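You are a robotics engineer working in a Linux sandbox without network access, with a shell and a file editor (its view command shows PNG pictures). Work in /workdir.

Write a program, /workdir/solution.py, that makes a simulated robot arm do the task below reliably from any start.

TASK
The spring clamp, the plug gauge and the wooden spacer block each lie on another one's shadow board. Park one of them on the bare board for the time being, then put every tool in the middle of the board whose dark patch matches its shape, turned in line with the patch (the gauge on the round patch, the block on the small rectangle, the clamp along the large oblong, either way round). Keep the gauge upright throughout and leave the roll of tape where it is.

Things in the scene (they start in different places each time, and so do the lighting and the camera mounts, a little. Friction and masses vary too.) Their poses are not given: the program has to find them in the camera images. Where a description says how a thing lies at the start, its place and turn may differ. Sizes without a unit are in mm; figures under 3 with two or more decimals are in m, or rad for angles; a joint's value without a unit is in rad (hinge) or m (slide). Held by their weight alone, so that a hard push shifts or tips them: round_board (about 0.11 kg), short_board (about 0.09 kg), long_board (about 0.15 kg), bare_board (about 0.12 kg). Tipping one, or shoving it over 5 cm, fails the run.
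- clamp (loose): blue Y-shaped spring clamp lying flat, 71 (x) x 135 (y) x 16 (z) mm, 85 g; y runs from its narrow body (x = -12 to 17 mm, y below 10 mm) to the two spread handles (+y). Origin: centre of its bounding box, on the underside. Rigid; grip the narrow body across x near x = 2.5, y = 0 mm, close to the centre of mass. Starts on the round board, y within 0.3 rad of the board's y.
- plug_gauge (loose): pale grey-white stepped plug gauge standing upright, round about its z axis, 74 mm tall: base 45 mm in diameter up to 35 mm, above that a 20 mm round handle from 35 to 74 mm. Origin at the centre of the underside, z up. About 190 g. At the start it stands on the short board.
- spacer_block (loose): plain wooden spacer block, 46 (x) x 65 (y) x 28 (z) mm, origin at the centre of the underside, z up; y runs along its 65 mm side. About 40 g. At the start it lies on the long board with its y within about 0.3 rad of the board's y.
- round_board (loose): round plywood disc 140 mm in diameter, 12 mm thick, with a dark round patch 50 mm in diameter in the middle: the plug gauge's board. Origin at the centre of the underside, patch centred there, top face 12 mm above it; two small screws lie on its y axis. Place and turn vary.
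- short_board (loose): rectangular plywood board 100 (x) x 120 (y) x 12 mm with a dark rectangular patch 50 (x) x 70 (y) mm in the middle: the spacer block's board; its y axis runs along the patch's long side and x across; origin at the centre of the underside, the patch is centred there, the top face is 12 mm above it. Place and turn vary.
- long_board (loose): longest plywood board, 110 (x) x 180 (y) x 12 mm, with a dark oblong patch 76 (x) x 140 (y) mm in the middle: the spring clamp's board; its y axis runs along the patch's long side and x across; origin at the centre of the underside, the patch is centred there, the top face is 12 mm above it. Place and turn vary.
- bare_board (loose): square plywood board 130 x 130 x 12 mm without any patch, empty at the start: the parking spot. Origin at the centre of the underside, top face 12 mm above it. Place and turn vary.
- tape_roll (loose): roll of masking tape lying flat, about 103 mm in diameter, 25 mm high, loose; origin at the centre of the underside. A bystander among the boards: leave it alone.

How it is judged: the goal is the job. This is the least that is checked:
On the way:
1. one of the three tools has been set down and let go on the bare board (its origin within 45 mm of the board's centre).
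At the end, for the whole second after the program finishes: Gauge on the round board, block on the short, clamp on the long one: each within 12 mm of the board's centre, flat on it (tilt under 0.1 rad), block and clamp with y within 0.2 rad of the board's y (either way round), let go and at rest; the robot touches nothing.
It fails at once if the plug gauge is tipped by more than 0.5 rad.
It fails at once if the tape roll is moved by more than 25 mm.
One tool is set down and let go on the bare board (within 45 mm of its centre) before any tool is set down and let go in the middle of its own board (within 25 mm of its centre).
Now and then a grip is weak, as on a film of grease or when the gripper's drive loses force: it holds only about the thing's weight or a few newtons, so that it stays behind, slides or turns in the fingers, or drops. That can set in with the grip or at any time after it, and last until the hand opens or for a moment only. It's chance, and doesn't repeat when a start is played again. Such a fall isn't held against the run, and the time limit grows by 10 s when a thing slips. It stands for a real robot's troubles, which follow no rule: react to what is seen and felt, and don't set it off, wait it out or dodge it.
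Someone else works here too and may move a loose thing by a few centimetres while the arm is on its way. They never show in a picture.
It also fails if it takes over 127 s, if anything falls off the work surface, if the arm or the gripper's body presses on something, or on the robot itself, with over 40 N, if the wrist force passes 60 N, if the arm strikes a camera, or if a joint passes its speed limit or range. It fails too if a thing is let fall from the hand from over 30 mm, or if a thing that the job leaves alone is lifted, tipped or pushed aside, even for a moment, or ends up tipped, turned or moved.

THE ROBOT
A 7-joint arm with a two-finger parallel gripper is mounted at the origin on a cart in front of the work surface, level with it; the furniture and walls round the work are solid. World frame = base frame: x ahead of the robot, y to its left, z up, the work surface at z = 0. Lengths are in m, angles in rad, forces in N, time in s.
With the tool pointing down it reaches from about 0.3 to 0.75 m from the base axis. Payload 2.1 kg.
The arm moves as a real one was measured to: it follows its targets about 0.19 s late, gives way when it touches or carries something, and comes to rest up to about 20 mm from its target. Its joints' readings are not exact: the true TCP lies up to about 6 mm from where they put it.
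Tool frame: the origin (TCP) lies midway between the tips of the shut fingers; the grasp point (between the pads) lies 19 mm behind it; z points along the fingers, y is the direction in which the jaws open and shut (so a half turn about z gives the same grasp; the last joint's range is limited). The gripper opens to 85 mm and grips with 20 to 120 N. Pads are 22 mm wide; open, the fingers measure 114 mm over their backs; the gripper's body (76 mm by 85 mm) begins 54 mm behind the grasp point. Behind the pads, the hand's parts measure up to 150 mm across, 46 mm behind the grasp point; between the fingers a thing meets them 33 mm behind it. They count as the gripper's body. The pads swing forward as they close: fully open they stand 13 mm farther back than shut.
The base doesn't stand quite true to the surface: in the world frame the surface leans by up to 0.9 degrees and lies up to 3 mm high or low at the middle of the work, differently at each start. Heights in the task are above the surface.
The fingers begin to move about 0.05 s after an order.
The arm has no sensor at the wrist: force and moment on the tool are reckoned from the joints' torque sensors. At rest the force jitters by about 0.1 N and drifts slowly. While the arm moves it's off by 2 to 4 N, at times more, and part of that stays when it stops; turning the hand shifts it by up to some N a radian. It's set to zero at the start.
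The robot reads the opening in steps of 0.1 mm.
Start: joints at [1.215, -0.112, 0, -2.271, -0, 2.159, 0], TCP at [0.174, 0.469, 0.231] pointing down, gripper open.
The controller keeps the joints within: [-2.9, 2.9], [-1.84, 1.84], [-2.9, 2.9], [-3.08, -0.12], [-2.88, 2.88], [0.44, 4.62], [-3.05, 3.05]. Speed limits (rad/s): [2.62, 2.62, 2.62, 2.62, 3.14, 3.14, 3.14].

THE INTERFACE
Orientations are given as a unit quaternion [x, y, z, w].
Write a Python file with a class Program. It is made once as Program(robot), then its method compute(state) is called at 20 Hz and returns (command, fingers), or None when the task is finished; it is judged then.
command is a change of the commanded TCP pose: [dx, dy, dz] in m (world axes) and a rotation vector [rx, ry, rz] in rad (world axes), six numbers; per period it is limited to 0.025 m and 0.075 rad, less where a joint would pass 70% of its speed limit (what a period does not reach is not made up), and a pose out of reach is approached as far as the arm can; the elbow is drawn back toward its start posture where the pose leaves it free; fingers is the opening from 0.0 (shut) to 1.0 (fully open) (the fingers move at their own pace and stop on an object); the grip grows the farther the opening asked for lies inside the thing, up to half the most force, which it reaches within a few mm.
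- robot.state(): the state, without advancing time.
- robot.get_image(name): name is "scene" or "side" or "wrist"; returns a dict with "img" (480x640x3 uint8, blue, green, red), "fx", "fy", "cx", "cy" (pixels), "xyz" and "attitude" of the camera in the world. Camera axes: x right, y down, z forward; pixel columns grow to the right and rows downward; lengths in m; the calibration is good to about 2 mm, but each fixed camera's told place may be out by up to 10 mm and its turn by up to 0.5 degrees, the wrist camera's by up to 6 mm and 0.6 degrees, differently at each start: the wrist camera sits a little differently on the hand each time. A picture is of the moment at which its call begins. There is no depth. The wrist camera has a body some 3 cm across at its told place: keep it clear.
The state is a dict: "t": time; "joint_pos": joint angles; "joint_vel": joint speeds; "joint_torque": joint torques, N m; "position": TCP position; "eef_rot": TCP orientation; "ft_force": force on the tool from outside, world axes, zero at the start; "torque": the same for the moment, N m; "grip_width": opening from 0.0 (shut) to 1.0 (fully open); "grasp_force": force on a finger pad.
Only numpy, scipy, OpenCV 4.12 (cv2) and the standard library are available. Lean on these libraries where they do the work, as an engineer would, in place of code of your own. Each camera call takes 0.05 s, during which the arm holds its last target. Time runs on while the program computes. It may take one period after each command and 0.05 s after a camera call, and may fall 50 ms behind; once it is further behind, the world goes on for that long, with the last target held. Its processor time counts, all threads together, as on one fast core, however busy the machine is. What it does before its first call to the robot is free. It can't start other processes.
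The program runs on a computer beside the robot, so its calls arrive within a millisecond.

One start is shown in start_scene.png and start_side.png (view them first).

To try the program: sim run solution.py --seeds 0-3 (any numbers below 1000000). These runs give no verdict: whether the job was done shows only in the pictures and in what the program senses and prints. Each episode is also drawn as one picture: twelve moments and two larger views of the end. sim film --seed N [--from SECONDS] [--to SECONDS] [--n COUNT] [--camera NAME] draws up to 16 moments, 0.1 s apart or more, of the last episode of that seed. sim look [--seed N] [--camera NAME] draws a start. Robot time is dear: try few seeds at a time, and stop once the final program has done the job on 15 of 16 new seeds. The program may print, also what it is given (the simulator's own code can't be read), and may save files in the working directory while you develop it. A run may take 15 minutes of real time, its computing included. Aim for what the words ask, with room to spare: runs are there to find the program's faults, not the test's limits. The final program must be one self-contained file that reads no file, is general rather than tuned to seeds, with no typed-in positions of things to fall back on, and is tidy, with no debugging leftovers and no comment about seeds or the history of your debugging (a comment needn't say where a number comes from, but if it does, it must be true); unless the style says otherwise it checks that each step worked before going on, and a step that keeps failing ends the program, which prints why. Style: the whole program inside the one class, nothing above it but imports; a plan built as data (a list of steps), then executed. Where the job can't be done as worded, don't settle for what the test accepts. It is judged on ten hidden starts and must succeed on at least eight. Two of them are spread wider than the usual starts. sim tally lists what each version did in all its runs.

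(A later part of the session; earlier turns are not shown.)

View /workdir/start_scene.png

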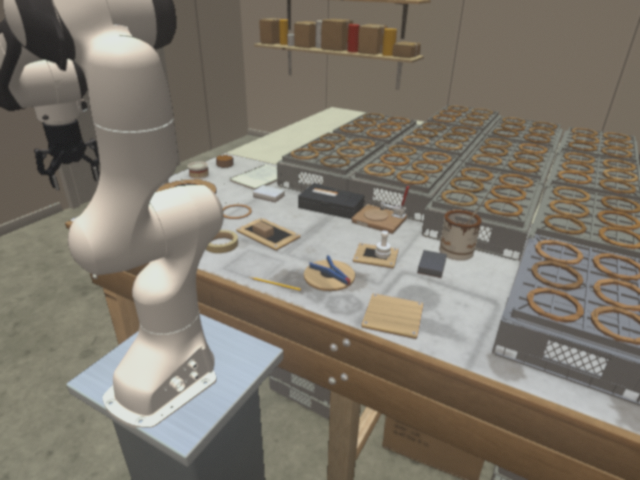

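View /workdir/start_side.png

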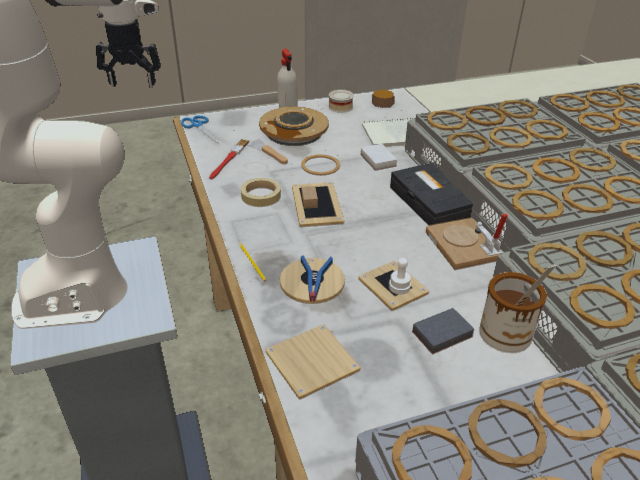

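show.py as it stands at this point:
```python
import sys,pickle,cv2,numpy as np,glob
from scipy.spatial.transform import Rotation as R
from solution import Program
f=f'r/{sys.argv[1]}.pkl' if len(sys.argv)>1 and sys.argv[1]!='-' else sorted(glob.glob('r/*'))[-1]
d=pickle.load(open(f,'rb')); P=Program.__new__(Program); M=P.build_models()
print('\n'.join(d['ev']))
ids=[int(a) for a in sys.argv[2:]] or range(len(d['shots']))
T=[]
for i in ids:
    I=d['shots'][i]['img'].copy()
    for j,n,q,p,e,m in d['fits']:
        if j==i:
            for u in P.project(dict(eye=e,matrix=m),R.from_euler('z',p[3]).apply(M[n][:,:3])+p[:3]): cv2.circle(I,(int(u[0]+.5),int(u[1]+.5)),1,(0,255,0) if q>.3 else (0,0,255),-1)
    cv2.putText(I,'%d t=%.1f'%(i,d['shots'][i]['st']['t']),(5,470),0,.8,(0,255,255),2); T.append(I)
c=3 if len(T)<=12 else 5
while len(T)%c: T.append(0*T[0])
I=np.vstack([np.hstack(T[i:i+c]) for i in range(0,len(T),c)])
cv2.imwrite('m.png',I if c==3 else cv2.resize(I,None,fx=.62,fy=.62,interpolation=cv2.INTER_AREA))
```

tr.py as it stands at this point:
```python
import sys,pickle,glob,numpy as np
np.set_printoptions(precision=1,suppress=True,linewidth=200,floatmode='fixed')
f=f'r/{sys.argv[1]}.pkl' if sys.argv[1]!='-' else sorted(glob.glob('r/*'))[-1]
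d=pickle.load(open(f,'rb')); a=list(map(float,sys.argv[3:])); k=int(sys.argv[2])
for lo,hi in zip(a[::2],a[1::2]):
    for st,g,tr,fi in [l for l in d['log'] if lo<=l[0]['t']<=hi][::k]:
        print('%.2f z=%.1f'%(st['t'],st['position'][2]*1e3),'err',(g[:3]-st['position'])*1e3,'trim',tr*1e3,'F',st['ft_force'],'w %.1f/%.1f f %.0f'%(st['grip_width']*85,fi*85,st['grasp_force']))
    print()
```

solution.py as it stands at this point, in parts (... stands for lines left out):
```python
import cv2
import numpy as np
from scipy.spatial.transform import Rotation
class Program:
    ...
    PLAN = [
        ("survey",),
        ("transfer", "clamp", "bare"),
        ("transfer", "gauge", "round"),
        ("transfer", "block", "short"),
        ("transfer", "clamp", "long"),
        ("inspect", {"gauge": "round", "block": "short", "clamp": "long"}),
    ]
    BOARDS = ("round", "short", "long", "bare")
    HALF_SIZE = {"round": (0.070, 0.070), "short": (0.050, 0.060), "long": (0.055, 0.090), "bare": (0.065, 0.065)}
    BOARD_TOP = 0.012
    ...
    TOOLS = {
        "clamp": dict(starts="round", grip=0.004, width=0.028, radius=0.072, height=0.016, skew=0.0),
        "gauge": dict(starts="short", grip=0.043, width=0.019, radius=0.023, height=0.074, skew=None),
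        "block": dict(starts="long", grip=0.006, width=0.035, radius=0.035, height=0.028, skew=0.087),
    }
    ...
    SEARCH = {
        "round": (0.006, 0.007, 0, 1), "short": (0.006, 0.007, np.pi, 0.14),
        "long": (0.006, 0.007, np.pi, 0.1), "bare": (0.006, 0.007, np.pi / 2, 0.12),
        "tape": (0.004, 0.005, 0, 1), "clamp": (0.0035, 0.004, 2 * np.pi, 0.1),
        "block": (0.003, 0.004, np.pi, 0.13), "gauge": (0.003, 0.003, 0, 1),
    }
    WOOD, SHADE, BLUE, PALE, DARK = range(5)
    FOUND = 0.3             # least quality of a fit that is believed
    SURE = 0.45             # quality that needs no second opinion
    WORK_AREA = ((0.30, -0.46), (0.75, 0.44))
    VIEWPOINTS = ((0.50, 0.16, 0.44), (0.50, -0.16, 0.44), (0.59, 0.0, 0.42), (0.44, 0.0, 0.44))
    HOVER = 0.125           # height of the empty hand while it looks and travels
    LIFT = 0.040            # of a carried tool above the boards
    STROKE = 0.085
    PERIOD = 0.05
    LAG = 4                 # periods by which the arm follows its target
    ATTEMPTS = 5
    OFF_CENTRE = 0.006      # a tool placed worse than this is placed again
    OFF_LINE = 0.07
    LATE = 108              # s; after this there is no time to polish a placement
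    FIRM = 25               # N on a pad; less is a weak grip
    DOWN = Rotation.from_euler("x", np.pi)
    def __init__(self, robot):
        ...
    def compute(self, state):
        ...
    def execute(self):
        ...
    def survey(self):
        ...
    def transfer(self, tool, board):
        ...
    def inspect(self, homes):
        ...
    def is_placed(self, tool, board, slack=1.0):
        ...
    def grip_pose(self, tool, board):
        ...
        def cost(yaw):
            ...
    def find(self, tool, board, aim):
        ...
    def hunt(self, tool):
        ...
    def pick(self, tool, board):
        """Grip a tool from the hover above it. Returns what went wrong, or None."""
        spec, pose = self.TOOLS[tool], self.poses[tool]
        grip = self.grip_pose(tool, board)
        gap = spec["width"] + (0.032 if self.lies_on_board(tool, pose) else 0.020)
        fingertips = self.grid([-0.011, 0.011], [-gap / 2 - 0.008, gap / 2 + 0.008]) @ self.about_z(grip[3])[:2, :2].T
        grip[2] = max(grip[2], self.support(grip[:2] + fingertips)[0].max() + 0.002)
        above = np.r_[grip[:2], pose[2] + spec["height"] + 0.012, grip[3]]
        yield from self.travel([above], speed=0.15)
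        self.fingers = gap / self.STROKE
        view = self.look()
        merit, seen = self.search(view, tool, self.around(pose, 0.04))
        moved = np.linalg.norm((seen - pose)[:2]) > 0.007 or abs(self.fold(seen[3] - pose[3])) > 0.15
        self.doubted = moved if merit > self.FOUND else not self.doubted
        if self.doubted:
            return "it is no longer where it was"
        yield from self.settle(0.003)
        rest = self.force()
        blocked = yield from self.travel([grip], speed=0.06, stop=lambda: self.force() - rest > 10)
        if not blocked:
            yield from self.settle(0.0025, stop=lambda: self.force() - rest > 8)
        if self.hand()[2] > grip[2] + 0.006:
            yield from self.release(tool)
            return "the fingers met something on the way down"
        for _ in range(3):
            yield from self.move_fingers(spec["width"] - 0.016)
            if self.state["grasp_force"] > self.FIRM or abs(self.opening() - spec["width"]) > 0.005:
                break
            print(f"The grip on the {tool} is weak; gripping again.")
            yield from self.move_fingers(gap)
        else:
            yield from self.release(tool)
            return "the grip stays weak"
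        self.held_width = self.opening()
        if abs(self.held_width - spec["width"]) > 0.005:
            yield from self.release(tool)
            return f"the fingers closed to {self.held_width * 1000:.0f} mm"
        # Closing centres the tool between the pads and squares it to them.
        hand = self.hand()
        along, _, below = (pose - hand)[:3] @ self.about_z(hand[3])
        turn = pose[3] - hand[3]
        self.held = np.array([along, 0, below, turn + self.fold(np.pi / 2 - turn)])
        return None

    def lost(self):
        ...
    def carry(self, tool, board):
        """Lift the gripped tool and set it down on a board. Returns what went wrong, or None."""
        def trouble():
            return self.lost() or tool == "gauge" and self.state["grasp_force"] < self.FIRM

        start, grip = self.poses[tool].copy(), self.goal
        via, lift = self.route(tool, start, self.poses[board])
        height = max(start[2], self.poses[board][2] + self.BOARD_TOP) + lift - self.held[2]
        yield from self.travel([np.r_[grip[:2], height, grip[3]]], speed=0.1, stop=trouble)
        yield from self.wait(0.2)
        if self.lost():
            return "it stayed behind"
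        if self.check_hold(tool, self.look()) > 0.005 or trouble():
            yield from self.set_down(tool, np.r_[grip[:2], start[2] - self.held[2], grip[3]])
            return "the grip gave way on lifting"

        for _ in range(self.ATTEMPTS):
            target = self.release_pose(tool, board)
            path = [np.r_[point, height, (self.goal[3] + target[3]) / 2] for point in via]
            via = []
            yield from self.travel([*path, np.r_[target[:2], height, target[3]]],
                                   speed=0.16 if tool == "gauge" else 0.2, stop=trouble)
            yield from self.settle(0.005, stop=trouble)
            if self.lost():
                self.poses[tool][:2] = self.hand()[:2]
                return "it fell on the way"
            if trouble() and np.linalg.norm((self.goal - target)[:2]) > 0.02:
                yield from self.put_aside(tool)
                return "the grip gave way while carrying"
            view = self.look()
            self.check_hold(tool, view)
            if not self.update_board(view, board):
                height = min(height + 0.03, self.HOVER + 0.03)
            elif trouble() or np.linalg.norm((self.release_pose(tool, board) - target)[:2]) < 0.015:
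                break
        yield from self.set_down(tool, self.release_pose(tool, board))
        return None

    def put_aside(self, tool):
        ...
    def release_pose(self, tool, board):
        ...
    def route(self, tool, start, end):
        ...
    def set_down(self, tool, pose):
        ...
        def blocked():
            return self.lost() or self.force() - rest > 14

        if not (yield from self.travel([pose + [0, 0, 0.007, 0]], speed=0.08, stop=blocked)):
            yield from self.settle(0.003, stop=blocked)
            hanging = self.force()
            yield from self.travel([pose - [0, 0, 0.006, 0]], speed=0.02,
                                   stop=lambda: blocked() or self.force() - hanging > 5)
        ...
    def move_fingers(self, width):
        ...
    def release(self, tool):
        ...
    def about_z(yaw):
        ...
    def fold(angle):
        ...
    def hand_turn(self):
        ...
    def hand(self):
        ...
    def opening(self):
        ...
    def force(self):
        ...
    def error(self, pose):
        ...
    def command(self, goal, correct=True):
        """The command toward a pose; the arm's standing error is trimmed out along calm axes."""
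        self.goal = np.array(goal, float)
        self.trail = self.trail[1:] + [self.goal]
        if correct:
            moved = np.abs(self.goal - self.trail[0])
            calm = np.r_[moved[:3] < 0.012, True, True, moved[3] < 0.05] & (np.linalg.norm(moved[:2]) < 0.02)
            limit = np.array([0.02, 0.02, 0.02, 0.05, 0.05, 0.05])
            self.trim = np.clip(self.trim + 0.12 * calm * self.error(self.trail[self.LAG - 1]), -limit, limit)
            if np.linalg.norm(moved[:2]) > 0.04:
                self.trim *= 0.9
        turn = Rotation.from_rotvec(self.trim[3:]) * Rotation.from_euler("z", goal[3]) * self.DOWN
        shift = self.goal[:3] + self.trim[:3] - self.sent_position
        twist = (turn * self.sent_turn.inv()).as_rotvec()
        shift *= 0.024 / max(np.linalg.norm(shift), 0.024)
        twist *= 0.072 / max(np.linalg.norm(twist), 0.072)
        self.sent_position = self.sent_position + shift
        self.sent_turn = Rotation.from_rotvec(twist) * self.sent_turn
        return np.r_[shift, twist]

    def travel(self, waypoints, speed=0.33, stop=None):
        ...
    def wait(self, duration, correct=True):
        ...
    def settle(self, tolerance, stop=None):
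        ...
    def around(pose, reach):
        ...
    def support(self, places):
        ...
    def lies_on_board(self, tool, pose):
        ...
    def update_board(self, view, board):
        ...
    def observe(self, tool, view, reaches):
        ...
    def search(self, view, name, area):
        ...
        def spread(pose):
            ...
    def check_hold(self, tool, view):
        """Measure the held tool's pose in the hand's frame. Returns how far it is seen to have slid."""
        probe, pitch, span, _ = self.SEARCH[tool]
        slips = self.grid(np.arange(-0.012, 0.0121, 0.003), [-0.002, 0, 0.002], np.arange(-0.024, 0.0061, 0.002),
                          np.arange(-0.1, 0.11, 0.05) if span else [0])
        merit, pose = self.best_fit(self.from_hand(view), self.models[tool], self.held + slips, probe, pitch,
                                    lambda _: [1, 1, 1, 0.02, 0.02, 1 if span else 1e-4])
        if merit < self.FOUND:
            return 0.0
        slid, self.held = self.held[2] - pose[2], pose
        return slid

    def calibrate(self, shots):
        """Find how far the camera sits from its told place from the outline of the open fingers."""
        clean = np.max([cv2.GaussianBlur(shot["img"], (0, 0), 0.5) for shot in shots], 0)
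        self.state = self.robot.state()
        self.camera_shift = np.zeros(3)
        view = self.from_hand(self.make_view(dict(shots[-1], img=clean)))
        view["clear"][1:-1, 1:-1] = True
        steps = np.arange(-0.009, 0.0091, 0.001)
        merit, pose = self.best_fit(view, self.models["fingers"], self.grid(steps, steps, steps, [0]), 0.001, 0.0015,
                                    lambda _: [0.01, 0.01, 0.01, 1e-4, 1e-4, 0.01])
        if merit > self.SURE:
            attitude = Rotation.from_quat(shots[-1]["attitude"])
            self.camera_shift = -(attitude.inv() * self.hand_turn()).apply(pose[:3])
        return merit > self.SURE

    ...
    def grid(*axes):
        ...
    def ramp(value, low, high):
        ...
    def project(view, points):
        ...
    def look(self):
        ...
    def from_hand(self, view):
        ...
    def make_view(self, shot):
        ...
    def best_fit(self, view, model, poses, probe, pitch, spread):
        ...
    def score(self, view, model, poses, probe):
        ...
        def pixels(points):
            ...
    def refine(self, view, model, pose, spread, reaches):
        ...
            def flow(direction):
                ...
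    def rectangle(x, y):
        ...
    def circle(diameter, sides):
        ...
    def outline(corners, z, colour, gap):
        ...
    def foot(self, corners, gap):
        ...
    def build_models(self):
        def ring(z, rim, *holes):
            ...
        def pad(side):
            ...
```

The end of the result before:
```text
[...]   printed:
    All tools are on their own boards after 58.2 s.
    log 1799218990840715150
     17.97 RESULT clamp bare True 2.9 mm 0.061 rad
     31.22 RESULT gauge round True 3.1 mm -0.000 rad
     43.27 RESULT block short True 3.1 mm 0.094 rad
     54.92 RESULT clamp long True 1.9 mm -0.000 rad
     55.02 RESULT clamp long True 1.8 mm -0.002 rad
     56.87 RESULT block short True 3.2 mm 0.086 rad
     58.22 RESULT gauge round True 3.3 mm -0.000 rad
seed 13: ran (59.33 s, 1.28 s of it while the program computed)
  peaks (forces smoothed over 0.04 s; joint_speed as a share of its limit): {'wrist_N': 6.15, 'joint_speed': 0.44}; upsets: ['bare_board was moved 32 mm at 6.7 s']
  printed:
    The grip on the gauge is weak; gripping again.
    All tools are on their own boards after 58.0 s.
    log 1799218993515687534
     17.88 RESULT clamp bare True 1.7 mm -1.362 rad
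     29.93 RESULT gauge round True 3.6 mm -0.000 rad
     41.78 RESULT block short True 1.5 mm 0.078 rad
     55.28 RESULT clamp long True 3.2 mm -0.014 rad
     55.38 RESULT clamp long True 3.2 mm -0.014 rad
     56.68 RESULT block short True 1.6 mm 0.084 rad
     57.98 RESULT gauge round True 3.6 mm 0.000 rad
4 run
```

```bash
cd /workdir; python3 show.py 1799219004152094186 | tail -n +18; for k in 1799218994659563937 1799218990840715150 1799218993515687534; do python3 -c "
import pickle;d=pickle.load(open('r/$k.pkl','rb'));print('\n'.join(e for e in d['ev'] if 'hold' in e or 'release' in e))"; echo; done
```

View /workdir/m.png

```text
  7.02   fit 3 round 0.7796 [ 0.4368 -0.0702 -0.0034  0.    ]
  7.02   fit 3 clamp 0.8678 [ 0.4377 -0.0754  0.0087  5.8796]
  7.87   fit 4 clamp 0.9204 [ 0.4375 -0.0748  0.0086  5.8837]
 10.37 picked clamp None [-0.0008  0.     -0.0038  4.7124] [-0.0023  0.0001  0.0002 -0.0035  0.0007  0.0019] F 5.3828
 10.37 route [ 0.4377 -0.0754] ([array([ 0.4808, -0.0015])], 0.04) [0.61 0.22]
 11.22   fit 5 clamp 0.5396 [ 0.0007  0.0001 -0.0024  4.7034]
 11.22 hold clamp change [ 0.0016  0.0001  0.0013 -0.009 ] w 0.0268 f 57.1802
 13.92   fit 6 clamp 0.5467 [ 0.0006  0.0001 -0.0024  4.7028]
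 13.92 hold clamp change [-0.0001  0.      0.0001 -0.0006] w 0.0268 f 57.2001
 13.92   fit 6 bare 0.714 [ 0.6046  0.226  -0.0021  0.178 ]
 13.92 set_down clamp [0.6044 0.2253 0.0123 1.1672]
 15.72 release at [0.0027 0.0002 0.0002 0.0006] F 16.5604
 17.27   fit 7 bare 0.8677 [ 0.6047  0.2255 -0.0023  0.1769]
 17.27   fit 7 clamp 0.7757 [0.6075 0.2247 0.0097 5.8608]
 17.27 RESULT clamp bare True 2.9 mm -0.599 rad
 20.12   fit 8 short 0.7299 [ 0.4437 -0.264  -0.0009  2.8848]
 20.12   fit 8 gauge 0.7182 [ 0.4515 -0.2575  0.0111 -0.    ]
 20.57   fit 9 gauge 0.6836 [ 0.4515 -0.2571  0.0111  0.    ]
 23.62 picked gauge None [-0.0006  0.     -0.044  -1.5708] [-0.0006 -0.0004 -0.001  -0.0034  0.006  -0.0004] F 1.8125
 23.62 route [ 0.4515 -0.2575] ([array([ 0.4442, -0.1639])], 0.04) [ 0.4368 -0.0702]
 24.42   fit 10 gauge 0.5036 [ 0.0002  0.001  -0.0413 -1.5708]
 24.42 hold gauge change [ 0.0007  0.001   0.0026 -0.    ] w 0.0171 f 58.451
 26.42   fit 11 gauge 0.4858 [ 0.0001  0.0009 -0.0413 -1.5708]
 26.42 hold gauge change [-0.0001 -0.0001  0.0001 -0.    ] w 0.0171 f 58.4718
 26.42   fit 11 round 0.6476 [ 0.4367 -0.07   -0.0026 -0.    ]
 26.42 set_down gauge [ 0.4375 -0.0704  0.0507  1.1672]
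 28.67 release at [ 0.0026 -0.0006  0.0031 -0.0002] F 6.0458
 29.97   fit 12 round 0.794 [ 0.4365 -0.0701 -0.0028  0.    ]
 29.97   fit 12 gauge 0.677 [ 0.4409 -0.0709  0.0093 -0.    ]
 29.97 RESULT gauge round True 4.4 mm -0.000 rad
 32.22   fit 13 long 0.9424 [ 0.6116 -0.0761 -0.0002 -0.0058]
 32.22   fit 13 block 0.9132 [ 0.6142 -0.0841  0.0117  1.0184]
 32.97   fit 14 block 0.7864 [ 0.6134 -0.0832  0.0117  1.0265]
 36.67 picked block None [-0.0022  0.     -0.0056  1.5708] [-0.0026 -0.0001  0.0004 -0.002   0.0034  0.0007] F 1.3519
 36.67 route [ 0.6142 -0.0841] ([array([ 0.5715, -0.1291])], 0.04) [ 0.4437 -0.264 ]
 37.42   fit 15 block 0.6024 [-0.0022  0.0004 -0.0059  1.5777]
 37.42 hold block change [-0.      0.0004 -0.0003  0.0069] w 0.0336 f 61.2477
 39.72   fit 16 block 0.6973 [-0.0022  0.0005 -0.0058  1.5821]
 39.72 hold block change [0.     0.     0.0001 0.0044] w 0.0336 f 61.3456
 39.72   fit 16 short 0.5101 [ 0.4452 -0.2657 -0.0015  2.8837]
 39.72 set_down block [ 0.4443 -0.2678  0.0163 -1.753 ]
 41.87 release at [ 0.0005 -0.0007  0.0007  0.0061] F 15.008
 43.42   fit 17 short 0.8341 [ 0.4451 -0.2669 -0.0012  2.8825]
 43.42   fit 17 block 0.9536 [ 0.4461 -0.2681  0.0107  2.9692]
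 43.42 RESULT block short True 1.6 mm 0.087 rad
 46.82   fit 18 bare 0.8619 [ 0.605   0.2258 -0.0028  0.1772]
 46.82   fit 18 clamp 0.8077 [0.6077 0.2248 0.0092 5.8592]
 47.67   fit 19 clamp 0.7889 [0.6074 0.2255 0.0091 5.866 ]
 51.32 picked clamp None [-0.0023  0.     -0.0036  4.7124] [-0.0024 -0.0015  0.0004 -0.0029  0.0048 -0.    ] F 2.3809
 51.32 route [0.6077 0.2248] ([array([0.6087, 0.1496])], 0.04) [ 0.6116 -0.0761]
 52.12   fit 20 clamp 0.5619 [-0.0002  0.0002 -0.003   4.7052]
 52.12 hold clamp change [ 0.0021  0.0002  0.0007 -0.0071] w 0.0269 f 55.9316
 54.82   fit 21 clamp 0.4641 [-0.0005  0.0003 -0.0015  4.7031]
 54.82 hold clamp change [-0.0003  0.0002  0.0015 -0.0022] w 0.0269 f 55.9213
 54.82   fit 21 long 0.6786 [ 0.6088 -0.0739 -0.0008 -0.0043]
 54.82 set_down clamp [ 0.6091 -0.0733  0.0127  1.5758]
 57.12 release at [ 0.0006 -0.      0.0015  0.0008] F 6.006
 58.67   fit 22 long 0.8795 [ 0.6083 -0.075  -0.0009  3.1355]
 58.67   fit 22 clamp 0.973 [ 0.609  -0.0756  0.0111 -0.0057]
 58.67 RESULT clamp long True 0.9 mm 0.000 rad
 58.77   fit 23 long 0.9095 [ 0.6084 -0.075  -0.0011  3.1358]
 58.77   fit 23 clamp 0.9598 [ 0.609  -0.0756  0.011  -0.0051]
 58.77 RESULT clamp long True 0.9 mm 0.001 rad
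 60.02   fit 24 round 0.812 [ 0.4354 -0.0707 -0.0034  0.    ]
 60.02   fit 24 gauge 0.4658 [ 0.44   -0.0716  0.0086  0.    ]
 60.02 RESULT gauge round True 4.7 mm -0.000 rad
 61.27   fit 25 short 0.8159 [ 0.4432 -0.2646 -0.0011  2.8849]
 61.27   fit 25 block 0.7372 [ 0.4452 -0.2648  0.0108  2.9768]
 61.27 RESULT block short True 2.0 mm 0.092 rad
 12.00 hold clamp change [ 0.0026  0.     -0.0005 -0.0154] w 0.0265 f 58.1126
 14.10 hold clamp change [-0.0001  0.     -0.      0.0002] w 0.0265 f 58.1172
 15.95 release at [ 0.0018 -0.0005 -0.0004 -0.0004] F 17.9953
 24.45 hold gauge change [ 0.0005  0.0006  0.0027 -0.    ] w 0.0171 f 58.4731
 28.25 hold gauge change [ 0.0002  0.     -0.0002  0.    ] w 0.0171 f 58.4933
 30.45 release at [-0.0003  0.0009 -0.0002  0.002 ] F 4.2835
 38.25 hold block change [ 0.0028 -0.0003 -0.0031  0.0113] w 0.0337 f 60.1041
 40.40 hold block change [-0.0012  0.001   0.0033 -0.0039] w 0.0337 f 60.0661
 42.20 release at [ 0.0019  0.0012  0.0001 -0.0027] F 13.0257
 49.95 hold clamp change [ 0.0019  0.0002  0.0002 -0.0332] w 0.0267 f 57.0385
 52.30 hold clamp change [-0.0005  0.0001  0.001  -0.0006] w 0.0267 f 57.0563
 54.40 release at [ 0.0008 -0.0003  0.001  -0.0011] F 5.317

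 11.92 hold clamp change [-0.0017  0.0005  0.0001 -0.0036] w 0.0258 f 58.8845
 14.62 hold clamp change [-0.0001 -0.     -0.0001 -0.0001] w 0.0258 f 58.8833
 16.42 release at [0.0025 0.0002 0.0017 0.0086] F 4.3825
 25.02 hold gauge change [ 0.0003 -0.0004 -0.0004 -0.    ] w 0.0172 f 58.4783
 27.57 hold gauge change [ 0.      0.0001 -0.0002 -0.    ] w 0.0172 f 58.4708
 29.87 release at [ 0.0012  0.0003 -0.0018 -0.0011] F 1.0169
 37.42 hold block change [-0.0018  0.0007  0.0016  0.0012] w 0.0336 f 61.2532
 40.02 hold block change [-0.0001  0.      0.0001 -0.0009] w 0.0336 f 61.3078
 41.77 release at [0.0025 0.0005 0.0011 0.0011] F 13.5262
 49.32 hold clamp change [-0.002   0.0003  0.0007 -0.014 ] w 0.0261 f 58.9603
 51.12 hold clamp change [0.     0.0002 0.0005 0.0017] w 0.0261 f 58.9435
 53.37 release at [ 0.0011 -0.0004  0.0022 -0.0015] F 4.5016

 11.43 hold clamp change [-0.0014  0.0005 -0.      0.0012] w 0.026 f 58.9313
 13.58 hold clamp change [-0.0002  0.0001  0.0002 -0.0011] w 0.026 f 58.9252
 14.28 hold clamp change [ 0.0001 -0.     -0.      0.0004] w 0.026 f 58.9291
 16.33 release at [ 0.0004 -0.0006  0.0016  0.0024] F 12.9483
 24.58 hold gauge change [-0.0019  0.0012  0.0051 -0.    ] w 0.017 f 58.5044
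 26.78 hold gauge change [ 0.0004 -0.0002 -0.0018  0.    ] w 0.017 f 58.4975
 28.63 release at [0.0038 0.     0.0031 0.0015] F 4.0698
 36.33 hold block change [-0.0003 -0.0004  0.0003 -0.0031] w 0.0344 f 25.4448
 37.98 hold block change [0.     0.0011 0.0003 0.0055] w 0.0344 f 25.4425
 40.23 release at [ 0.0006  0.0011 -0.0006 -0.0069] F 3.8752
 48.23 hold clamp change [-0.0006  0.0005  0.002  -0.0069] w 0.0264 f 61.8305
 51.93 hold clamp change [0.0001 0.0002 0.0006 0.0027] w 0.0264 f 61.8403
 53.78 release at [ 0.0026  0.0013  0.0023 -0.0138] F 4.6681
```

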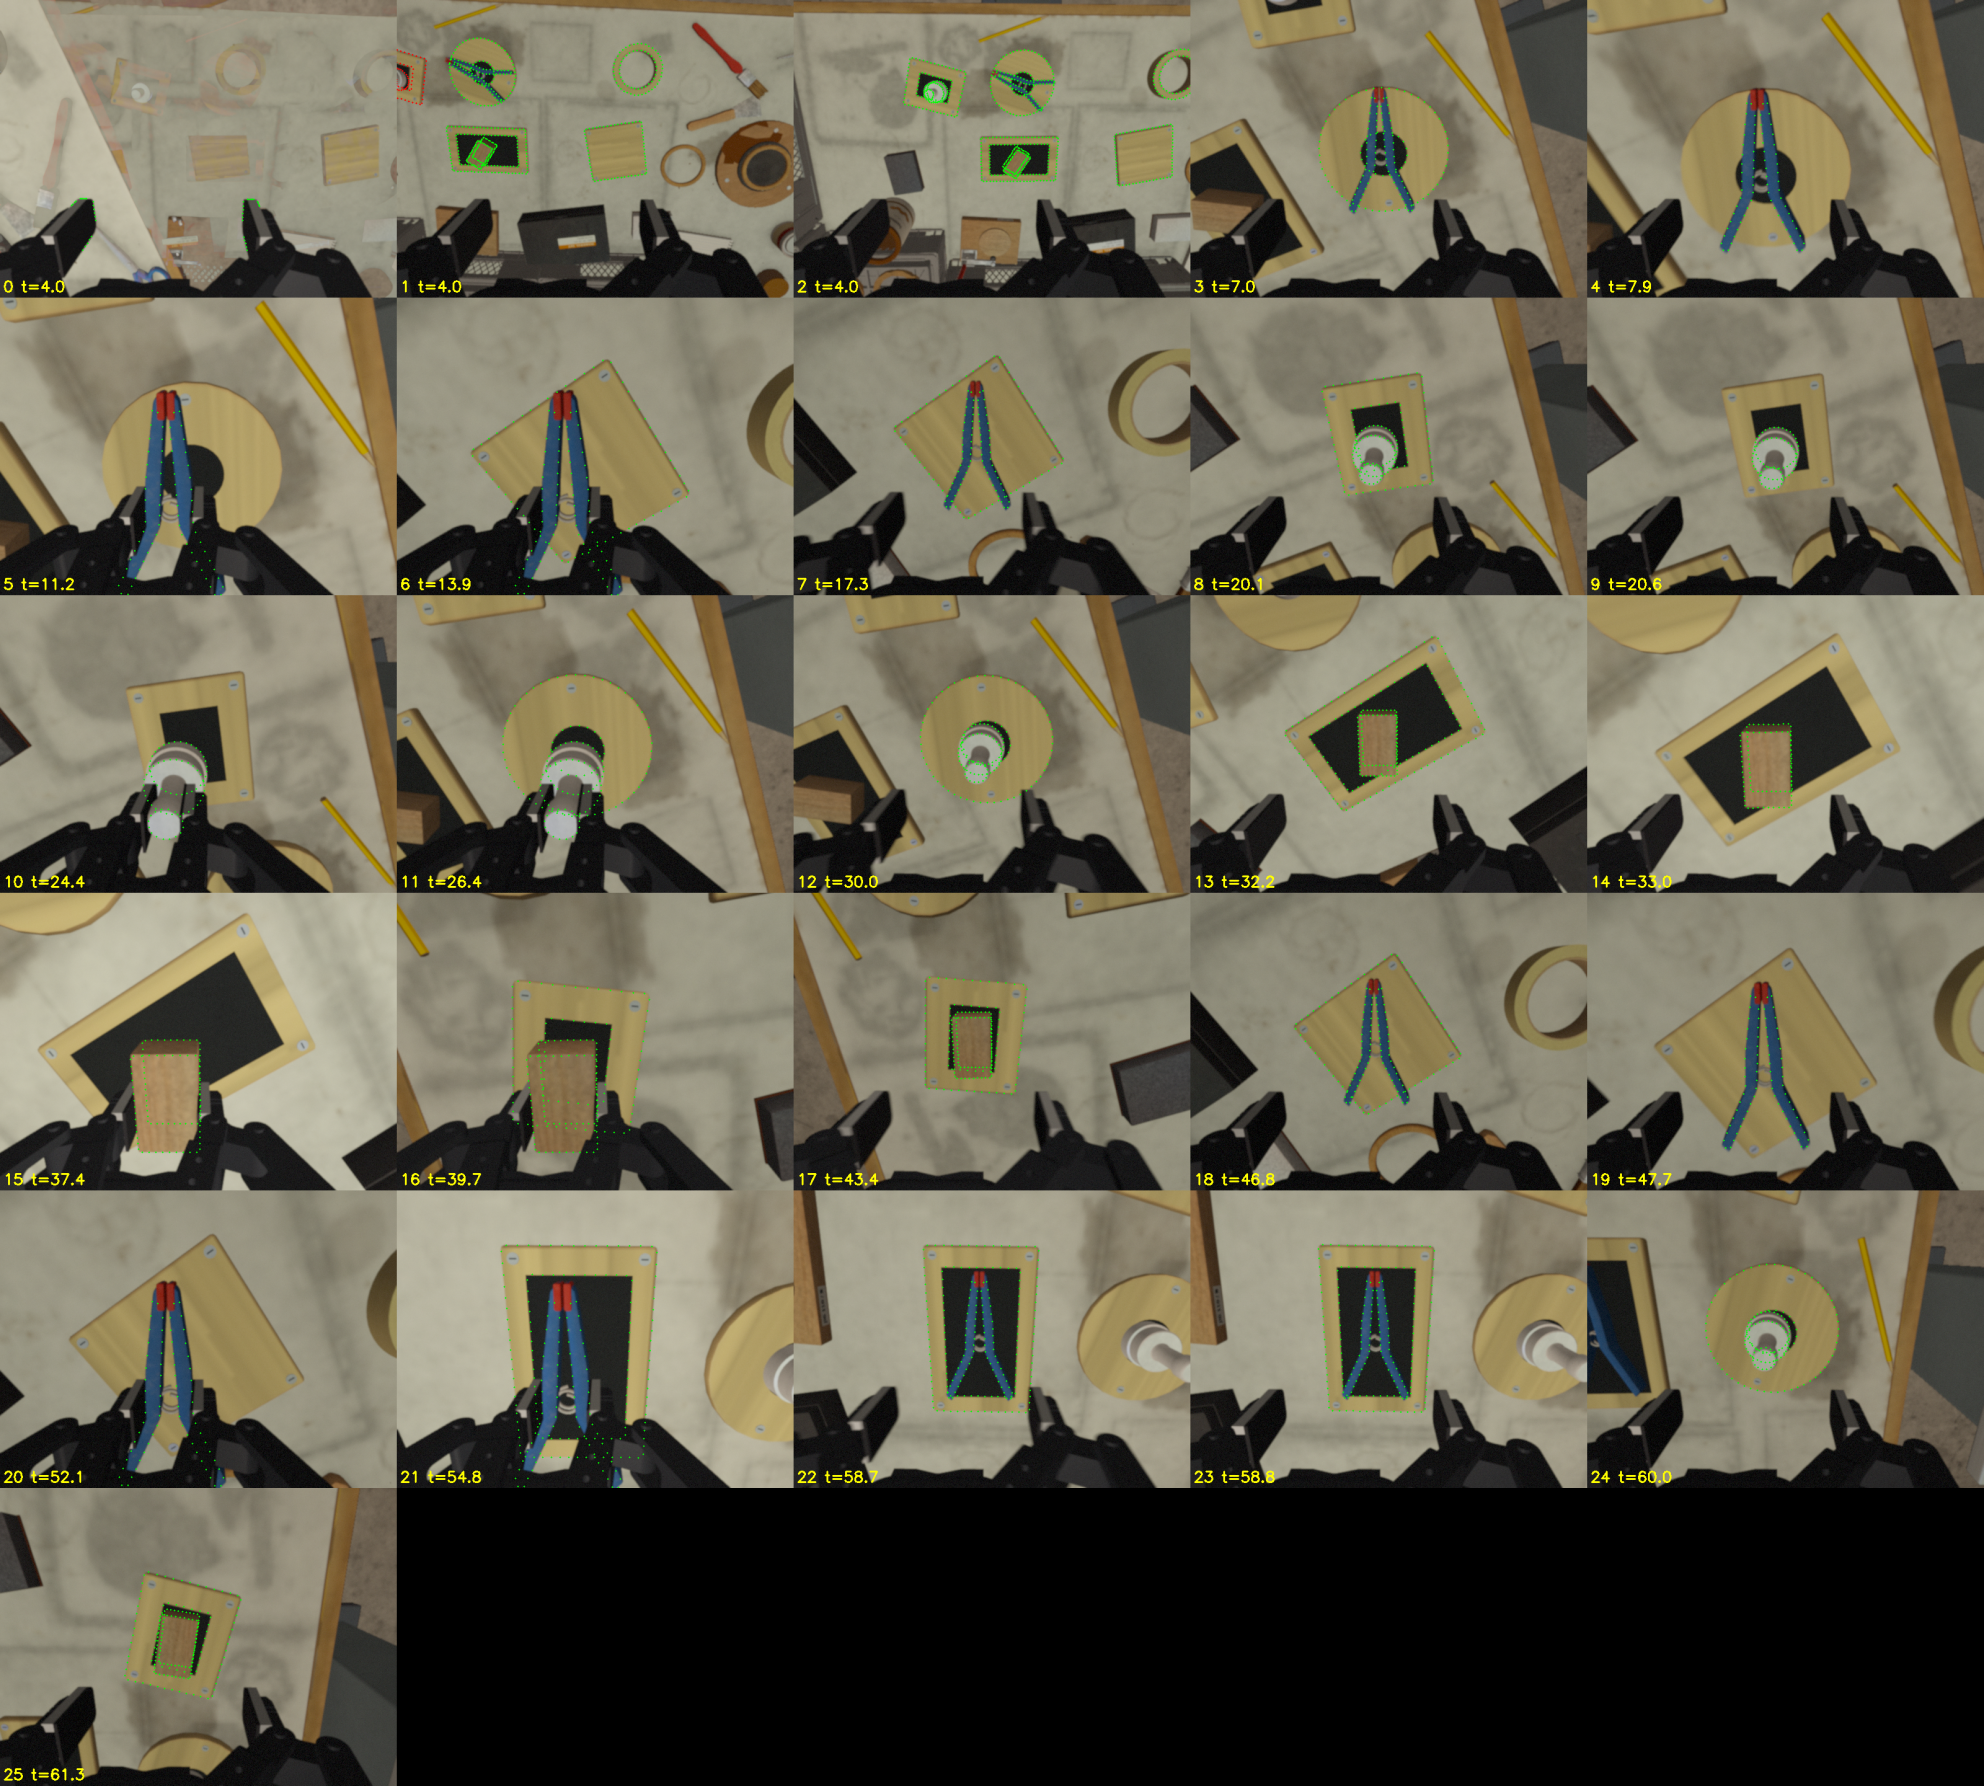

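```bash
cd /workdir; python3 tr.py 1799219004152094186 2 8.4 10.5 13.5 16 26.3 28.8 39.6 42
```

```text
8.42 z=39.1 err [ 1.3  0.6 -2.5] trim [  8.3  -2.4   2.3   3.1 -18.1  12.2] F [-0.8 -1.4  0.7] w 60.0/60.0 f 0
8.52 z=39.6 err [ 0.3  0.6 -3.0] trim [  8.6  -2.2   1.7   3.4 -18.1  12.2] F [-0.2 -0.5 -0.2] w 60.0/60.0 f 0
8.62 z=39.8 err [-0.0  0.4 -3.1] trim [  8.6  -2.1   1.0   3.6 -17.7  12.3] F [-1.4  0.1 -0.4] w 60.0/60.0 f 0
8.72 z=39.6 err [-0.1  0.1 -2.9] trim [  8.6  -2.0   0.2   3.6 -17.3  12.4] F [-2.1 -0.2 -0.3] w 60.0/60.0 f 0
8.82 z=39.1 err [-0.1 -0.1 -5.4] trim [  8.6  -2.0  -0.4   3.5 -16.8  12.4] F [-1.3 -0.7  0.0] w 60.0/60.0 f 0
8.92 z=38.0 err [ -0.1  -0.2 -10.4] trim [  8.6  -2.0  -1.0   3.3 -16.3  12.4] F [-0.4 -1.4  0.8] w 60.0/60.0 f 0
9.02 z=35.1 err [ -0.3  -0.2 -13.5] trim [  8.5  -2.1  -1.0   3.1 -15.7  12.3] F [-1.1 -2.8  1.9] w 60.0/60.0 f 0
9.12 z=30.1 err [ -0.1  -0.2 -14.4] trim [  8.5  -2.1  -1.0   2.9 -14.8  12.4] F [-1.1 -2.7  1.6] w 60.0/60.0 f 0
9.22 z=23.7 err [  0.6  -0.3 -11.1] trim [  8.5  -2.2  -1.0   2.8 -14.0  12.4] F [ 0.5 -1.3  2.3] w 60.0/60.0 f 0
9.32 z=17.5 err [ 1.2 -0.2 -4.9] trim [  8.7  -2.2  -1.0   2.8 -13.6  12.3] F [-0.1  0.5  1.9] w 60.0/60.0 f 0
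9.42 z=13.3 err [ 1.4 -0.1 -0.7] trim [  9.0  -2.3  -1.4   2.9 -13.9  12.3] F [-0.9 -0.8  1.8] w 60.0/60.0 f 0
9.52 z=11.6 err [0.8 0.1 1.0] trim [  9.3  -2.3  -1.4   3.1 -14.8  12.1] F [-1.2 -0.5  0.5] w 60.0/60.0 f 0
9.62 z=11.6 err [-0.2  0.2  1.1] trim [  9.4  -2.3  -1.1   3.3 -15.8  12.0] F [-0.3 -0.5  1.4] w 60.0/60.0 f 0
9.72 z=11.9 err [-1.0  0.2  0.7] trim [  9.4  -2.3  -1.1   3.3 -15.8  12.0] F [-0.4  1.2  2.2] w 55.4/49.8 f 0
9.82 z=12.1 err [-1.4  0.2  0.6] trim [  9.4  -2.3  -1.1   3.3 -15.8  12.0] F [-0.5  1.1  2.7] w 45.2/39.6 f 0
9.92 z=12.1 err [-1.5  0.1  0.6] trim [  9.4  -2.3  -1.1   3.3 -15.8  12.0] F [-2.1  0.9  3.3] w 35.0/29.4 f 0
10.02 z=12.5 err [-2.1  0.1  0.1] trim [  9.4  -2.3  -1.1   3.3 -15.8  12.0] F [-1.7  1.0  3.6] w 26.8/19.2 f 57
10.12 z=12.5 err [-2.3  0.1  0.2] trim [  9.4  -2.3  -1.1   3.3 -15.8  12.0] F [-1.5  1.4  3.9] w 26.8/12.0 f 57
10.22 z=12.5 err [-2.3  0.1  0.2] trim [  9.4  -2.3  -1.1   3.3 -15.8  12.0] F [-0.8  0.8  5.3] w 26.8/12.0 f 57
10.32 z=12.4 err [-2.3  0.1  0.2] trim [  9.4  -2.3  -1.1   3.3 -15.8  12.0] F [-0.7  0.9  5.5] w 26.8/12.0 f 57
10.42 z=12.4 err [-2.3  0.1  0.8] trim [  9.1  -2.2  -1.1   2.8 -15.7  12.3] F [-1.0  1.4  5.2] w 26.8/12.0 f 57

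13.52 z=54.7 err [ 7.0 -2.8  3.2] trim [ 1.9 -0.3  0.6 -6.3  1.8 -3.5] F [-0.3 -1.3  0.4] w 26.8/12.0 f 57
13.62 z=53.8 err [ 5.5 -2.5  4.1] trim [  3.5  -1.0   1.4 -12.3   3.2  -7.1] F [-2.1 -2.3 -0.4] w 26.8/12.0 f 57
13.72 z=54.1 err [ 3.9 -1.1  3.8] trim [  4.7  -1.5   2.4 -17.9   3.8 -10.0] F [ 0.6 -1.8 -1.1] w 26.8/12.0 f 57
13.82 z=55.3 err [2.0 0.3 2.6] trim [  5.5  -1.7   3.3 -22.7   3.9 -12.0] F [-2.4 -0.3 -0.3] w 26.8/12.0 f 57
13.92 z=56.7 err [0.5 0.9 1.2] trim [  5.9  -1.6   3.8 -26.3   3.8 -13.3] F [ 0.5 -0.4 -1.6] w 26.8/12.0 f 57
14.07 z=58.1 err [-1.2  0.9 -4.1] trim [  5.9  -1.4   4.0 -28.6   3.5 -13.8] F [ 0.1 -1.1  0.7] w 26.8/12.0 f 57
14.17 z=57.8 err [ -2.3   1.5 -11.5] trim [  5.8  -1.4   3.9 -30.0   3.3 -14.0] F [ 0.0 -1.6  1.6] w 26.8/12.0 f 57
14.27 z=54.6 err [ -1.8   2.3 -16.0] trim [  5.7  -1.4   3.9 -30.8   3.0 -13.9] F [0.7 0.0 0.8] w 26.8/12.0 f 57
14.37 z=48.5 err [  0.1   3.1 -17.6] trim [  5.9  -1.4   3.9 -30.6   1.5 -13.7] F [ 0.1 -2.1  0.5] w 26.8/12.0 f 57
14.47 z=40.7 err [  2.0   3.9 -17.6] trim [  6.5  -1.2   3.9 -29.3  -2.3 -13.4] F [-1.0 -0.3  1.8] w 26.8/12.0 f 57
14.57 z=32.7 err [  2.6   3.3 -13.3] trim [  7.6  -0.8   3.9 -27.1  -7.5 -13.1] F [ 0.7 -1.7  0.7] w 26.8/12.0 f 57
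14.67 z=25.1 err [ 2.6  2.0 -5.8] trim [  8.5  -0.5   3.9 -24.8 -12.8 -12.8] F [-0.4 -0.7  2.4] w 26.8/12.0 f 57
14.77 z=20.1 err [ 2.0  1.2 -0.8] trim [  9.2  -0.2   3.7 -22.6 -17.4 -12.6] F [ 1.2 -0.6  0.6] w 26.8/12.0 f 57
14.87 z=18.5 err [0.8 0.8 0.8] trim [  9.6   0.1   3.6 -20.6 -21.0 -12.5] F [-0.3  0.5  0.8] w 26.8/12.0 f 57
14.97 z=18.8 err [-0.8  0.6  0.5] trim [  9.7   0.3   3.8 -18.9 -23.3 -12.5] F [ 0.4 -0.4  0.7] w 26.8/12.0 f 57
15.07 z=19.2 err [-2.0  0.4  0.1] trim [  9.5   0.4   3.9 -17.5 -24.5 -12.4] F [-0.4 -0.2  0.6] w 26.8/12.0 f 57
15.17 z=19.4 err [-2.7  0.3 -1.6] trim [  9.0   0.5   3.9 -16.3 -24.7 -12.3] F [-0.4 -0.2  1.2] w 26.8/12.0 f 57
15.27 z=19.6 err [-3.1  0.1 -3.7] trim [  8.3   0.5   3.9 -15.3 -24.3 -12.2] F [ 0.1 -0.3  0.9] w 26.8/12.0 f 57
15.37 z=19.4 err [-3.4 -0.1 -5.6] trim [  7.5   0.6   3.8 -14.2 -23.6 -12.1] F [-0.0 -0.6  1.2] w 26.8/12.0 f 57
15.47 z=18.5 err [-3.4 -0.2 -6.7] trim [  6.7   0.5   3.3 -13.2 -22.7 -12.1] F [-1.0 -0.6  0.2] w 26.8/12.0 f 57
15.57 z=16.6 err [-3.2 -0.3 -6.7] trim [  5.9   0.5   2.6 -12.2 -21.7 -12.2] F [ 0.4  0.2 -0.4] w 26.8/12.0 f 57
15.67 z=13.9 err [-2.9 -0.2 -6.1] trim [  5.1   0.4   2.0 -11.1 -20.7 -12.4] F [ 1.6 -0.3  0.5] w 26.8/12.0 f 57
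15.77 z=12.5 err [-0.3 -0.1 -0.0] trim [  4.8   0.4   1.7 -10.6 -20.3 -12.4] F [-0.6 -3.6  7.0] w 26.8/29.0 f 58
15.87 z=12.2 err [-0.4  0.1  0.3] trim [  4.8   0.4   1.7 -10.6 -20.3 -12.4] F [ 0.4 -2.4  2.3] w 34.9/58.0 f 0
15.97 z=12.2 err [-0.6  0.5  0.3] trim [  4.8   0.4   1.7 -10.6 -20.3 -12.4] F [ 0.1 -1.0  1.6] w 49.6/58.0 f 0

26.32 z=89.5 err [-0.1 -0.7  5.6] trim [ -0.2  -0.7   5.6 -11.8 -18.0 -12.9] F [-1.7 -2.7 -0.1] w 17.1/3.0 f 58
26.42 z=90.9 err [-0.4 -0.5  4.2] trim [ -0.2  -0.8   6.9 -14.8 -22.3 -15.3] F [ 0.4 -1.0 -1.8] w 17.1/3.0 f 58
26.57 z=93.1 err [-0.4 -0.3 -1.7] trim [ -0.4  -0.9   7.7 -17.2 -24.9 -16.3] F [ 0.3 -0.5 -2.4] w 17.1/3.0 f 58
26.67 z=93.7 err [-0.3 -0.3 -9.8] trim [ -0.4  -1.0   8.1 -19.3 -26.2 -16.3] F [-0.0 -2.0 -0.8] w 17.1/3.0 f 58
26.77 z=92.2 err [  0.1  -0.3 -15.8] trim [ -0.5  -1.1   8.1 -21.0 -26.3 -15.6] F [ 2.0 -0.3 -0.4] w 17.1/3.0 f 58
26.87 z=89.0 err [  1.9  -0.3 -20.1] trim [ -0.4  -1.2   8.1 -22.1 -25.2 -14.6] F [ 0.0 -1.4 -0.7] w 17.1/3.0 f 58
26.97 z=84.1 err [  3.8  -0.3 -22.6] trim [  0.2  -1.3   8.1 -22.4 -23.2 -13.5] F [ 1.3  0.0 -0.2] w 17.1/3.0 f 58
27.07 z=77.5 err [  4.8  -0.4 -19.8] trim [  1.2  -1.4   8.1 -21.9 -20.8 -12.5] F [-0.1 -1.0  0.7] w 17.1/3.0 f 58
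27.17 z=70.6 err [  5.3  -0.5 -12.9] trim [  2.4  -1.5   8.1 -21.1 -18.5 -11.7] F [ 1.7 -0.9 -0.5] w 17.1/3.0 f 58
27.27 z=65.1 err [ 6.3 -0.8 -7.4] trim [  3.8  -1.7   7.1 -20.5 -17.1 -11.0] F [ 0.9 -0.1  1.7] w 17.1/3.0 f 58
27.37 z=62.4 err [ 6.9 -1.0 -4.7] trim [  5.3  -1.9   5.5 -20.2 -16.6 -10.4] F [ 1.0 -0.4 -0.2] w 17.1/3.0 f 58
27.47 z=61.6 err [ 6.4 -1.0 -3.9] trim [  7.0  -2.1   4.4 -20.0 -16.5  -9.8] F [ 0.7 -0.5 -0.6] w 17.1/3.0 f 58
27.57 z=61.3 err [ 5.0 -0.8 -3.7] trim [  8.4  -2.3   3.5 -19.9 -16.5  -9.3] F [-1.1 -1.8 -2.4] w 17.1/3.0 f 58
27.67 z=61.0 err [ 3.3 -0.6 -3.3] trim [  9.5  -2.5   2.6 -19.7 -16.2  -8.9] F [-0.5 -1.9 -0.5] w 17.1/3.0 f 58
27.77 z=60.3 err [ 1.9 -0.4 -2.6] trim [ 10.2  -2.7   1.9 -19.5 -15.8  -8.6] F [-1.3 -0.5 -1.5] w 17.1/3.0 f 58
27.87 z=59.4 err [ 0.8 -0.3 -1.7] trim [ 10.6  -2.8   1.3 -19.4 -15.4  -8.3] F [ 0.8 -1.3 -1.1] w 17.1/3.0 f 58
27.97 z=58.4 err [-0.0 -0.1 -0.7] trim [ 10.7  -2.8   0.9 -19.3 -15.1  -8.0] F [-1.1 -0.8  0.6] w 17.1/3.0 f 58
28.07 z=57.6 err [-0.5 -0.0 -1.4] trim [ 10.7  -2.9   0.8 -19.3 -15.0  -7.7] F [-0.9  0.0  1.3] w 17.1/3.0 f 58
28.17 z=56.9 err [-0.8  0.0 -2.7] trim [ 10.6  -2.9   0.9 -19.4 -15.0  -7.3] F [-0.8 -0.9  0.7] w 17.1/3.0 f 58
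28.27 z=55.7 err [-0.9  0.1 -3.5] trim [ 10.4  -2.9   1.1 -19.4 -15.1  -7.0] F [-0.8 -1.3  1.9] w 17.1/3.0 f 58
28.37 z=54.1 err [-0.9  0.1 -3.9] trim [ 10.1  -2.8   1.2 -19.4 -15.0  -6.7] F [-0.6  0.5  1.3] w 17.1/3.0 f 58
28.47 z=53.9 err [-1.6  0.4 -5.7] trim [  9.9  -2.8   1.1 -19.3 -14.9  -6.6] F [-3.6  0.5  4.9] w 17.1/3.0 f 59
28.57 z=53.9 err [-2.1  0.5 -7.7] trim [  9.5  -2.7   0.6 -19.1 -14.3  -6.4] F [-3.1  1.7  4.5] w 17.1/3.0 f 59
28.67 z=53.8 err [-2.6  0.6 -9.1] trim [  9.0  -2.5  -0.4 -18.8 -13.2  -6.3] F [-3.3  0.5  6.0] w 17.1/3.0 f 59
28.77 z=53.2 err [-2.8  0.7  0.6] trim [  9.0  -2.5  -0.4 -18.8 -13.2  -6.3] F [-0.5  0.4  2.9] w 19.9/37.0 f 0

39.62 z=52.1 err [-0.5  2.1  5.2] trim [  0.5   3.5   4.6   4.5 -17.9 -17.6] F [-0.3  1.0  0.5] w 33.6/19.0 f 61
39.72 z=53.1 err [-1.2  0.5  4.2] trim [  0.4   3.9   5.8   5.7 -22.4 -21.3] F [-1.2  2.1  0.4] w 33.6/19.0 f 61
39.87 z=55.1 err [-0.9 -0.6 -1.6] trim [  0.1   3.9   6.7   6.7 -25.5 -23.7] F [-0.2  1.7  1.3] w 33.6/19.0 f 61
39.97 z=55.7 err [-0.3 -0.9 -9.8] trim [ -0.2   3.9   7.1   7.5 -27.3 -25.0] F [-0.2  1.8  1.1] w 33.6/19.0 f 61
40.07 z=54.3 err [  0.6  -1.5 -16.0] trim [ -0.4   3.8   7.1   8.0 -27.9 -25.3] F [0.1 1.5 0.0] w 33.6/19.0 f 61
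40.17 z=51.5 err [  2.3  -2.9 -20.7] trim [ -0.3   3.5   7.1   8.2 -27.3 -24.6] F [-0.2  0.8  0.4] w 33.6/19.0 f 61
40.27 z=46.9 err [  3.7  -4.0 -22.6] trim [  0.2   2.9   7.1   8.2 -25.8 -23.1] F [0.6 1.3 0.8] w 33.6/19.0 f 61
40.37 z=40.4 err [  4.3  -4.2 -17.2] trim [  1.0   2.0   7.1   8.0 -23.8 -21.2] F [-0.0  1.8  1.6] w 33.6/19.0 f 61
40.47 z=33.9 err [  5.3  -4.4 -10.7] trim [  2.0   1.1   7.1   7.8 -22.1 -19.2] F [ 0.5  2.7 -0.4] w 33.6/19.0 f 61
40.57 z=29.9 err [ 6.2 -4.8 -6.6] trim [  3.4   0.0   5.0   7.5 -21.1 -17.3] F [1.4 1.8 2.5] w 33.6/19.0 f 61
40.67 z=28.4 err [ 6.1 -4.9 -5.1] trim [  4.9  -1.1   3.5   6.9 -20.6 -15.4] F [0.3 1.2 1.0] w 33.6/19.0 f 61
40.77 z=28.1 err [ 4.9 -4.4 -4.8] trim [  6.3  -2.3   2.3   6.1 -20.1 -13.5] F [-0.6  0.7  0.9] w 33.6/19.0 f 61
40.87 z=27.7 err [ 3.2 -3.5 -4.4] trim [  7.3  -3.3   1.2   5.1 -19.2 -11.5] F [0.5 1.2 1.4] w 33.6/19.0 f 61
40.97 z=27.0 err [ 1.6 -2.7 -3.7] trim [  8.0  -4.1   0.1   4.0 -18.0  -9.5] F [0.9 1.9 1.1] w 33.6/19.0 f 61
41.07 z=25.8 err [ 0.3 -2.0 -2.5] trim [  8.3  -4.7  -0.7   2.9 -16.7  -7.3] F [0.9 0.3 2.2] w 33.6/19.0 f 61
41.17 z=24.5 err [-0.6 -1.6 -1.2] trim [  8.3  -5.1  -1.2   1.6 -15.4  -5.2] F [0.5 0.5 1.5] w 33.6/19.0 f 61
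41.27 z=23.4 err [-1.2 -1.3 -0.1] trim [  8.1  -5.5  -1.4   0.0 -14.2  -3.0] F [ 0.3 -0.2  1.2] w 33.6/19.0 f 61
41.37 z=22.6 err [-1.4 -0.9  0.2] trim [  7.8  -5.7  -1.4  -1.6 -13.1  -1.0] F [0.3 0.7 1.3] w 33.6/19.0 f 61
41.47 z=22.2 err [-1.3 -0.4 -1.4] trim [  7.5  -5.9  -1.2  -3.1 -12.3   0.3] F [-0.1  1.6  0.4] w 33.6/19.0 f 61
41.57 z=21.6 err [-1.2  0.0 -2.8] trim [  7.2  -6.0  -1.0  -4.2 -11.7   0.9] F [-1.0  1.9  1.2] w 33.6/19.0 f 61
41.67 z=20.5 err [-1.0  0.4 -3.7] trim [  6.9  -6.0  -0.7  -5.1 -11.3   0.8] F [-1.2  1.5  0.8] w 33.6/19.0 f 61
41.77 z=18.9 err [-0.7  0.6 -4.1] trim [  6.7  -5.9  -0.7  -5.6 -10.9   0.1] F [1.9 1.7 1.3] w 33.6/19.0 f 61
41.87 z=17.0 err [-0.5  0.7 -4.2] trim [  6.6  -5.7  -0.7  -6.0 -10.7  -1.1] F [-3.9  2.9 15.0] w 33.6/19.0 f 63
41.97 z=16.8 err [-0.4  0.3  0.2] trim [  6.6  -5.7  -0.7  -6.0 -10.7  -1.1] F [0.4 2.2 2.5] w 35.9/53.0 f 0
```

```bash
cd /workdir; python3 - <<'E'
s=open('solution.py').read()
def rep(a,b):
    global s
    assert s.count(a)==1,a
    s=s.replace(a,b)
def between(a,b,new):
    global s
    i=s.index(a); j=s.index(b,i); s=s[:i]+new+s[j:]
rep('''        self.fingers = gap / self.STROKE
        view = self.look()
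        merit, seen = self.search(view, tool,''','''        yield from self.settle(0.003)
        merit, seen = self.search(self.look(), tool,''')
rep('''        yield from self.settle(0.003)
        rest = self.force()
        blocked =''','''        self.fingers = gap / self.STROKE
        rest = self.force()
        blocked =''')
between("        merit, pose = self.best_fit(self.from_hand(view), self.models[tool]","    def calibrate(",'''        view, model, turn = self.from_hand(view), self.models[tool], 1 if span else 1e-4
        merit, pose = self.best_fit(view, model, self.held + slips, probe, pitch, lambda _: [1, 1, 1, 0.02, 0.02, turn])
        if merit < self.FOUND:
            return 0.0
        slid = self.held[2] - pose[2]
        if abs(slid) < 0.007:
            # Within the noise of depth from one picture: move along the line of sight to the known height.
            pose[:3] += slid * (pose[:3] - view["eye"]) / (pose[2] - view["eye"][2])
            pose, slid = self.refine(view, model, pose, [1, 1, 0.0003, 0.02, 0.02, turn], (0.002, 0.0015))[0], 0.0
        self.held = pose
        return slid

''')
rep("self.check_hold(tool, self.look()) > 0.005","self.check_hold(tool, self.look()) > 0")
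rep("self.trim + 0.12 *","self.trim + 0.1 *")
rep("speed=0.02,\n","speed=0.017,\n")
open('solution.py','w').write(s)
E
cat > inj.py <<'E'
Hook=Program
class Program(Hook):
    drop=None; done=()
    def carry(s,t,b):
        if t in WHO and t not in s.done: s.drop=(t,s.poses[t][:2].copy(),s.poses[b][:2].copy()); s.done+=(t,)
        r=yield from super().carry(t,b); s.drop=None; s.until=0; return r
    until=0
    def compute(s,st):
        if s.drop:
            t,a,b=s.drop
            if np.linalg.norm(st['position'][:2]-a)>WHO[t][1]*np.linalg.norm(b-a): s.until=st['t']+WHO[t][2]; s.mode=WHO[t][0]; s.drop=None; s.say('RESULT inject',t,s.mode)
        on=st['t']<s.until
        if on and s.mode=='weak': st=dict(st,grasp_force=3.)
        r=super().compute(st)
        if r and on and s.mode=='drop': r=(r[0],(s.held_width+.006)/.085)
        return r
E
(cat solution.py hook.py; echo "WHO=dict(clamp=('drop',.2,.25),gauge=('weak',.3,9),block=('drop',.5,.25))"; cat inj.py) > dev2.py; sim run dev2.py --seeds 14-15 | grep -v drawn
```

```text
seed 14: ran (98.05 s, 1.35 s of it while the program computed)
  peaks (forces smoothed over 0.04 s; joint_speed as a share of its limit): {'wrist_N': 7.62, 'joint_speed': 0.4}
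  printed:
    clamp to bare board, attempt 1: it fell on the way
    gauge to round board, attempt 1: the grip gave way while carrying
    The grip on the block is weak; gripping again.
    block to short board, attempt 1: it fell on the way
    block to short board, attempt 2: it does not lie in the middle of the board and in line with it
    All tools are on their own boards after 96.6 s.
    log 1799219177522508930
     12.57 RESULT inject clamp drop
     26.68 RESULT clamp bare True 13.7 mm -1.460 rad
     33.18 RESULT inject gauge weak
     47.28 RESULT gauge round True 1.4 mm 0.000 rad
     56.43 RESULT inject block drop
     70.53 RESULT block short False 7.6 mm 0.071 rad
     80.18 RESULT block short True 1.0 mm 0.085 rad
     93.33 RESULT clamp long True 1.2 mm -0.000 rad
     93.43 RESULT clamp long True 1.2 mm -0.001 rad
     95.18 RESULT block short True 1.3 mm 0.087 rad
     96.64 RESULT gauge round True 1.3 mm -0.000 rad
seed 15: ran (34.35 s, 1.3 s of it while the program computed)
  peaks (forces smoothed over 0.04 s; joint_speed as a share of its limit): {'wrist_N': 14.5, 'joint_speed': 0.29}
  printed:
    clamp to bare board, attempt 1: it fell on the way
    clamp to bare board, attempt 2: the fingers closed to 12 mm
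    clamp to bare board, attempt 3: the fingers closed to 12 mm
    clamp to bare board, attempt 4: the fingers closed to 12 mm
    clamp to bare board, attempt 5: the fingers closed to 12 mm
    Stopped at step transfer ['clamp', 'bare']: the fingers closed to 12 mm
    log 1799219102960665467
     12.45 RESULT inject clamp drop
2 run
```

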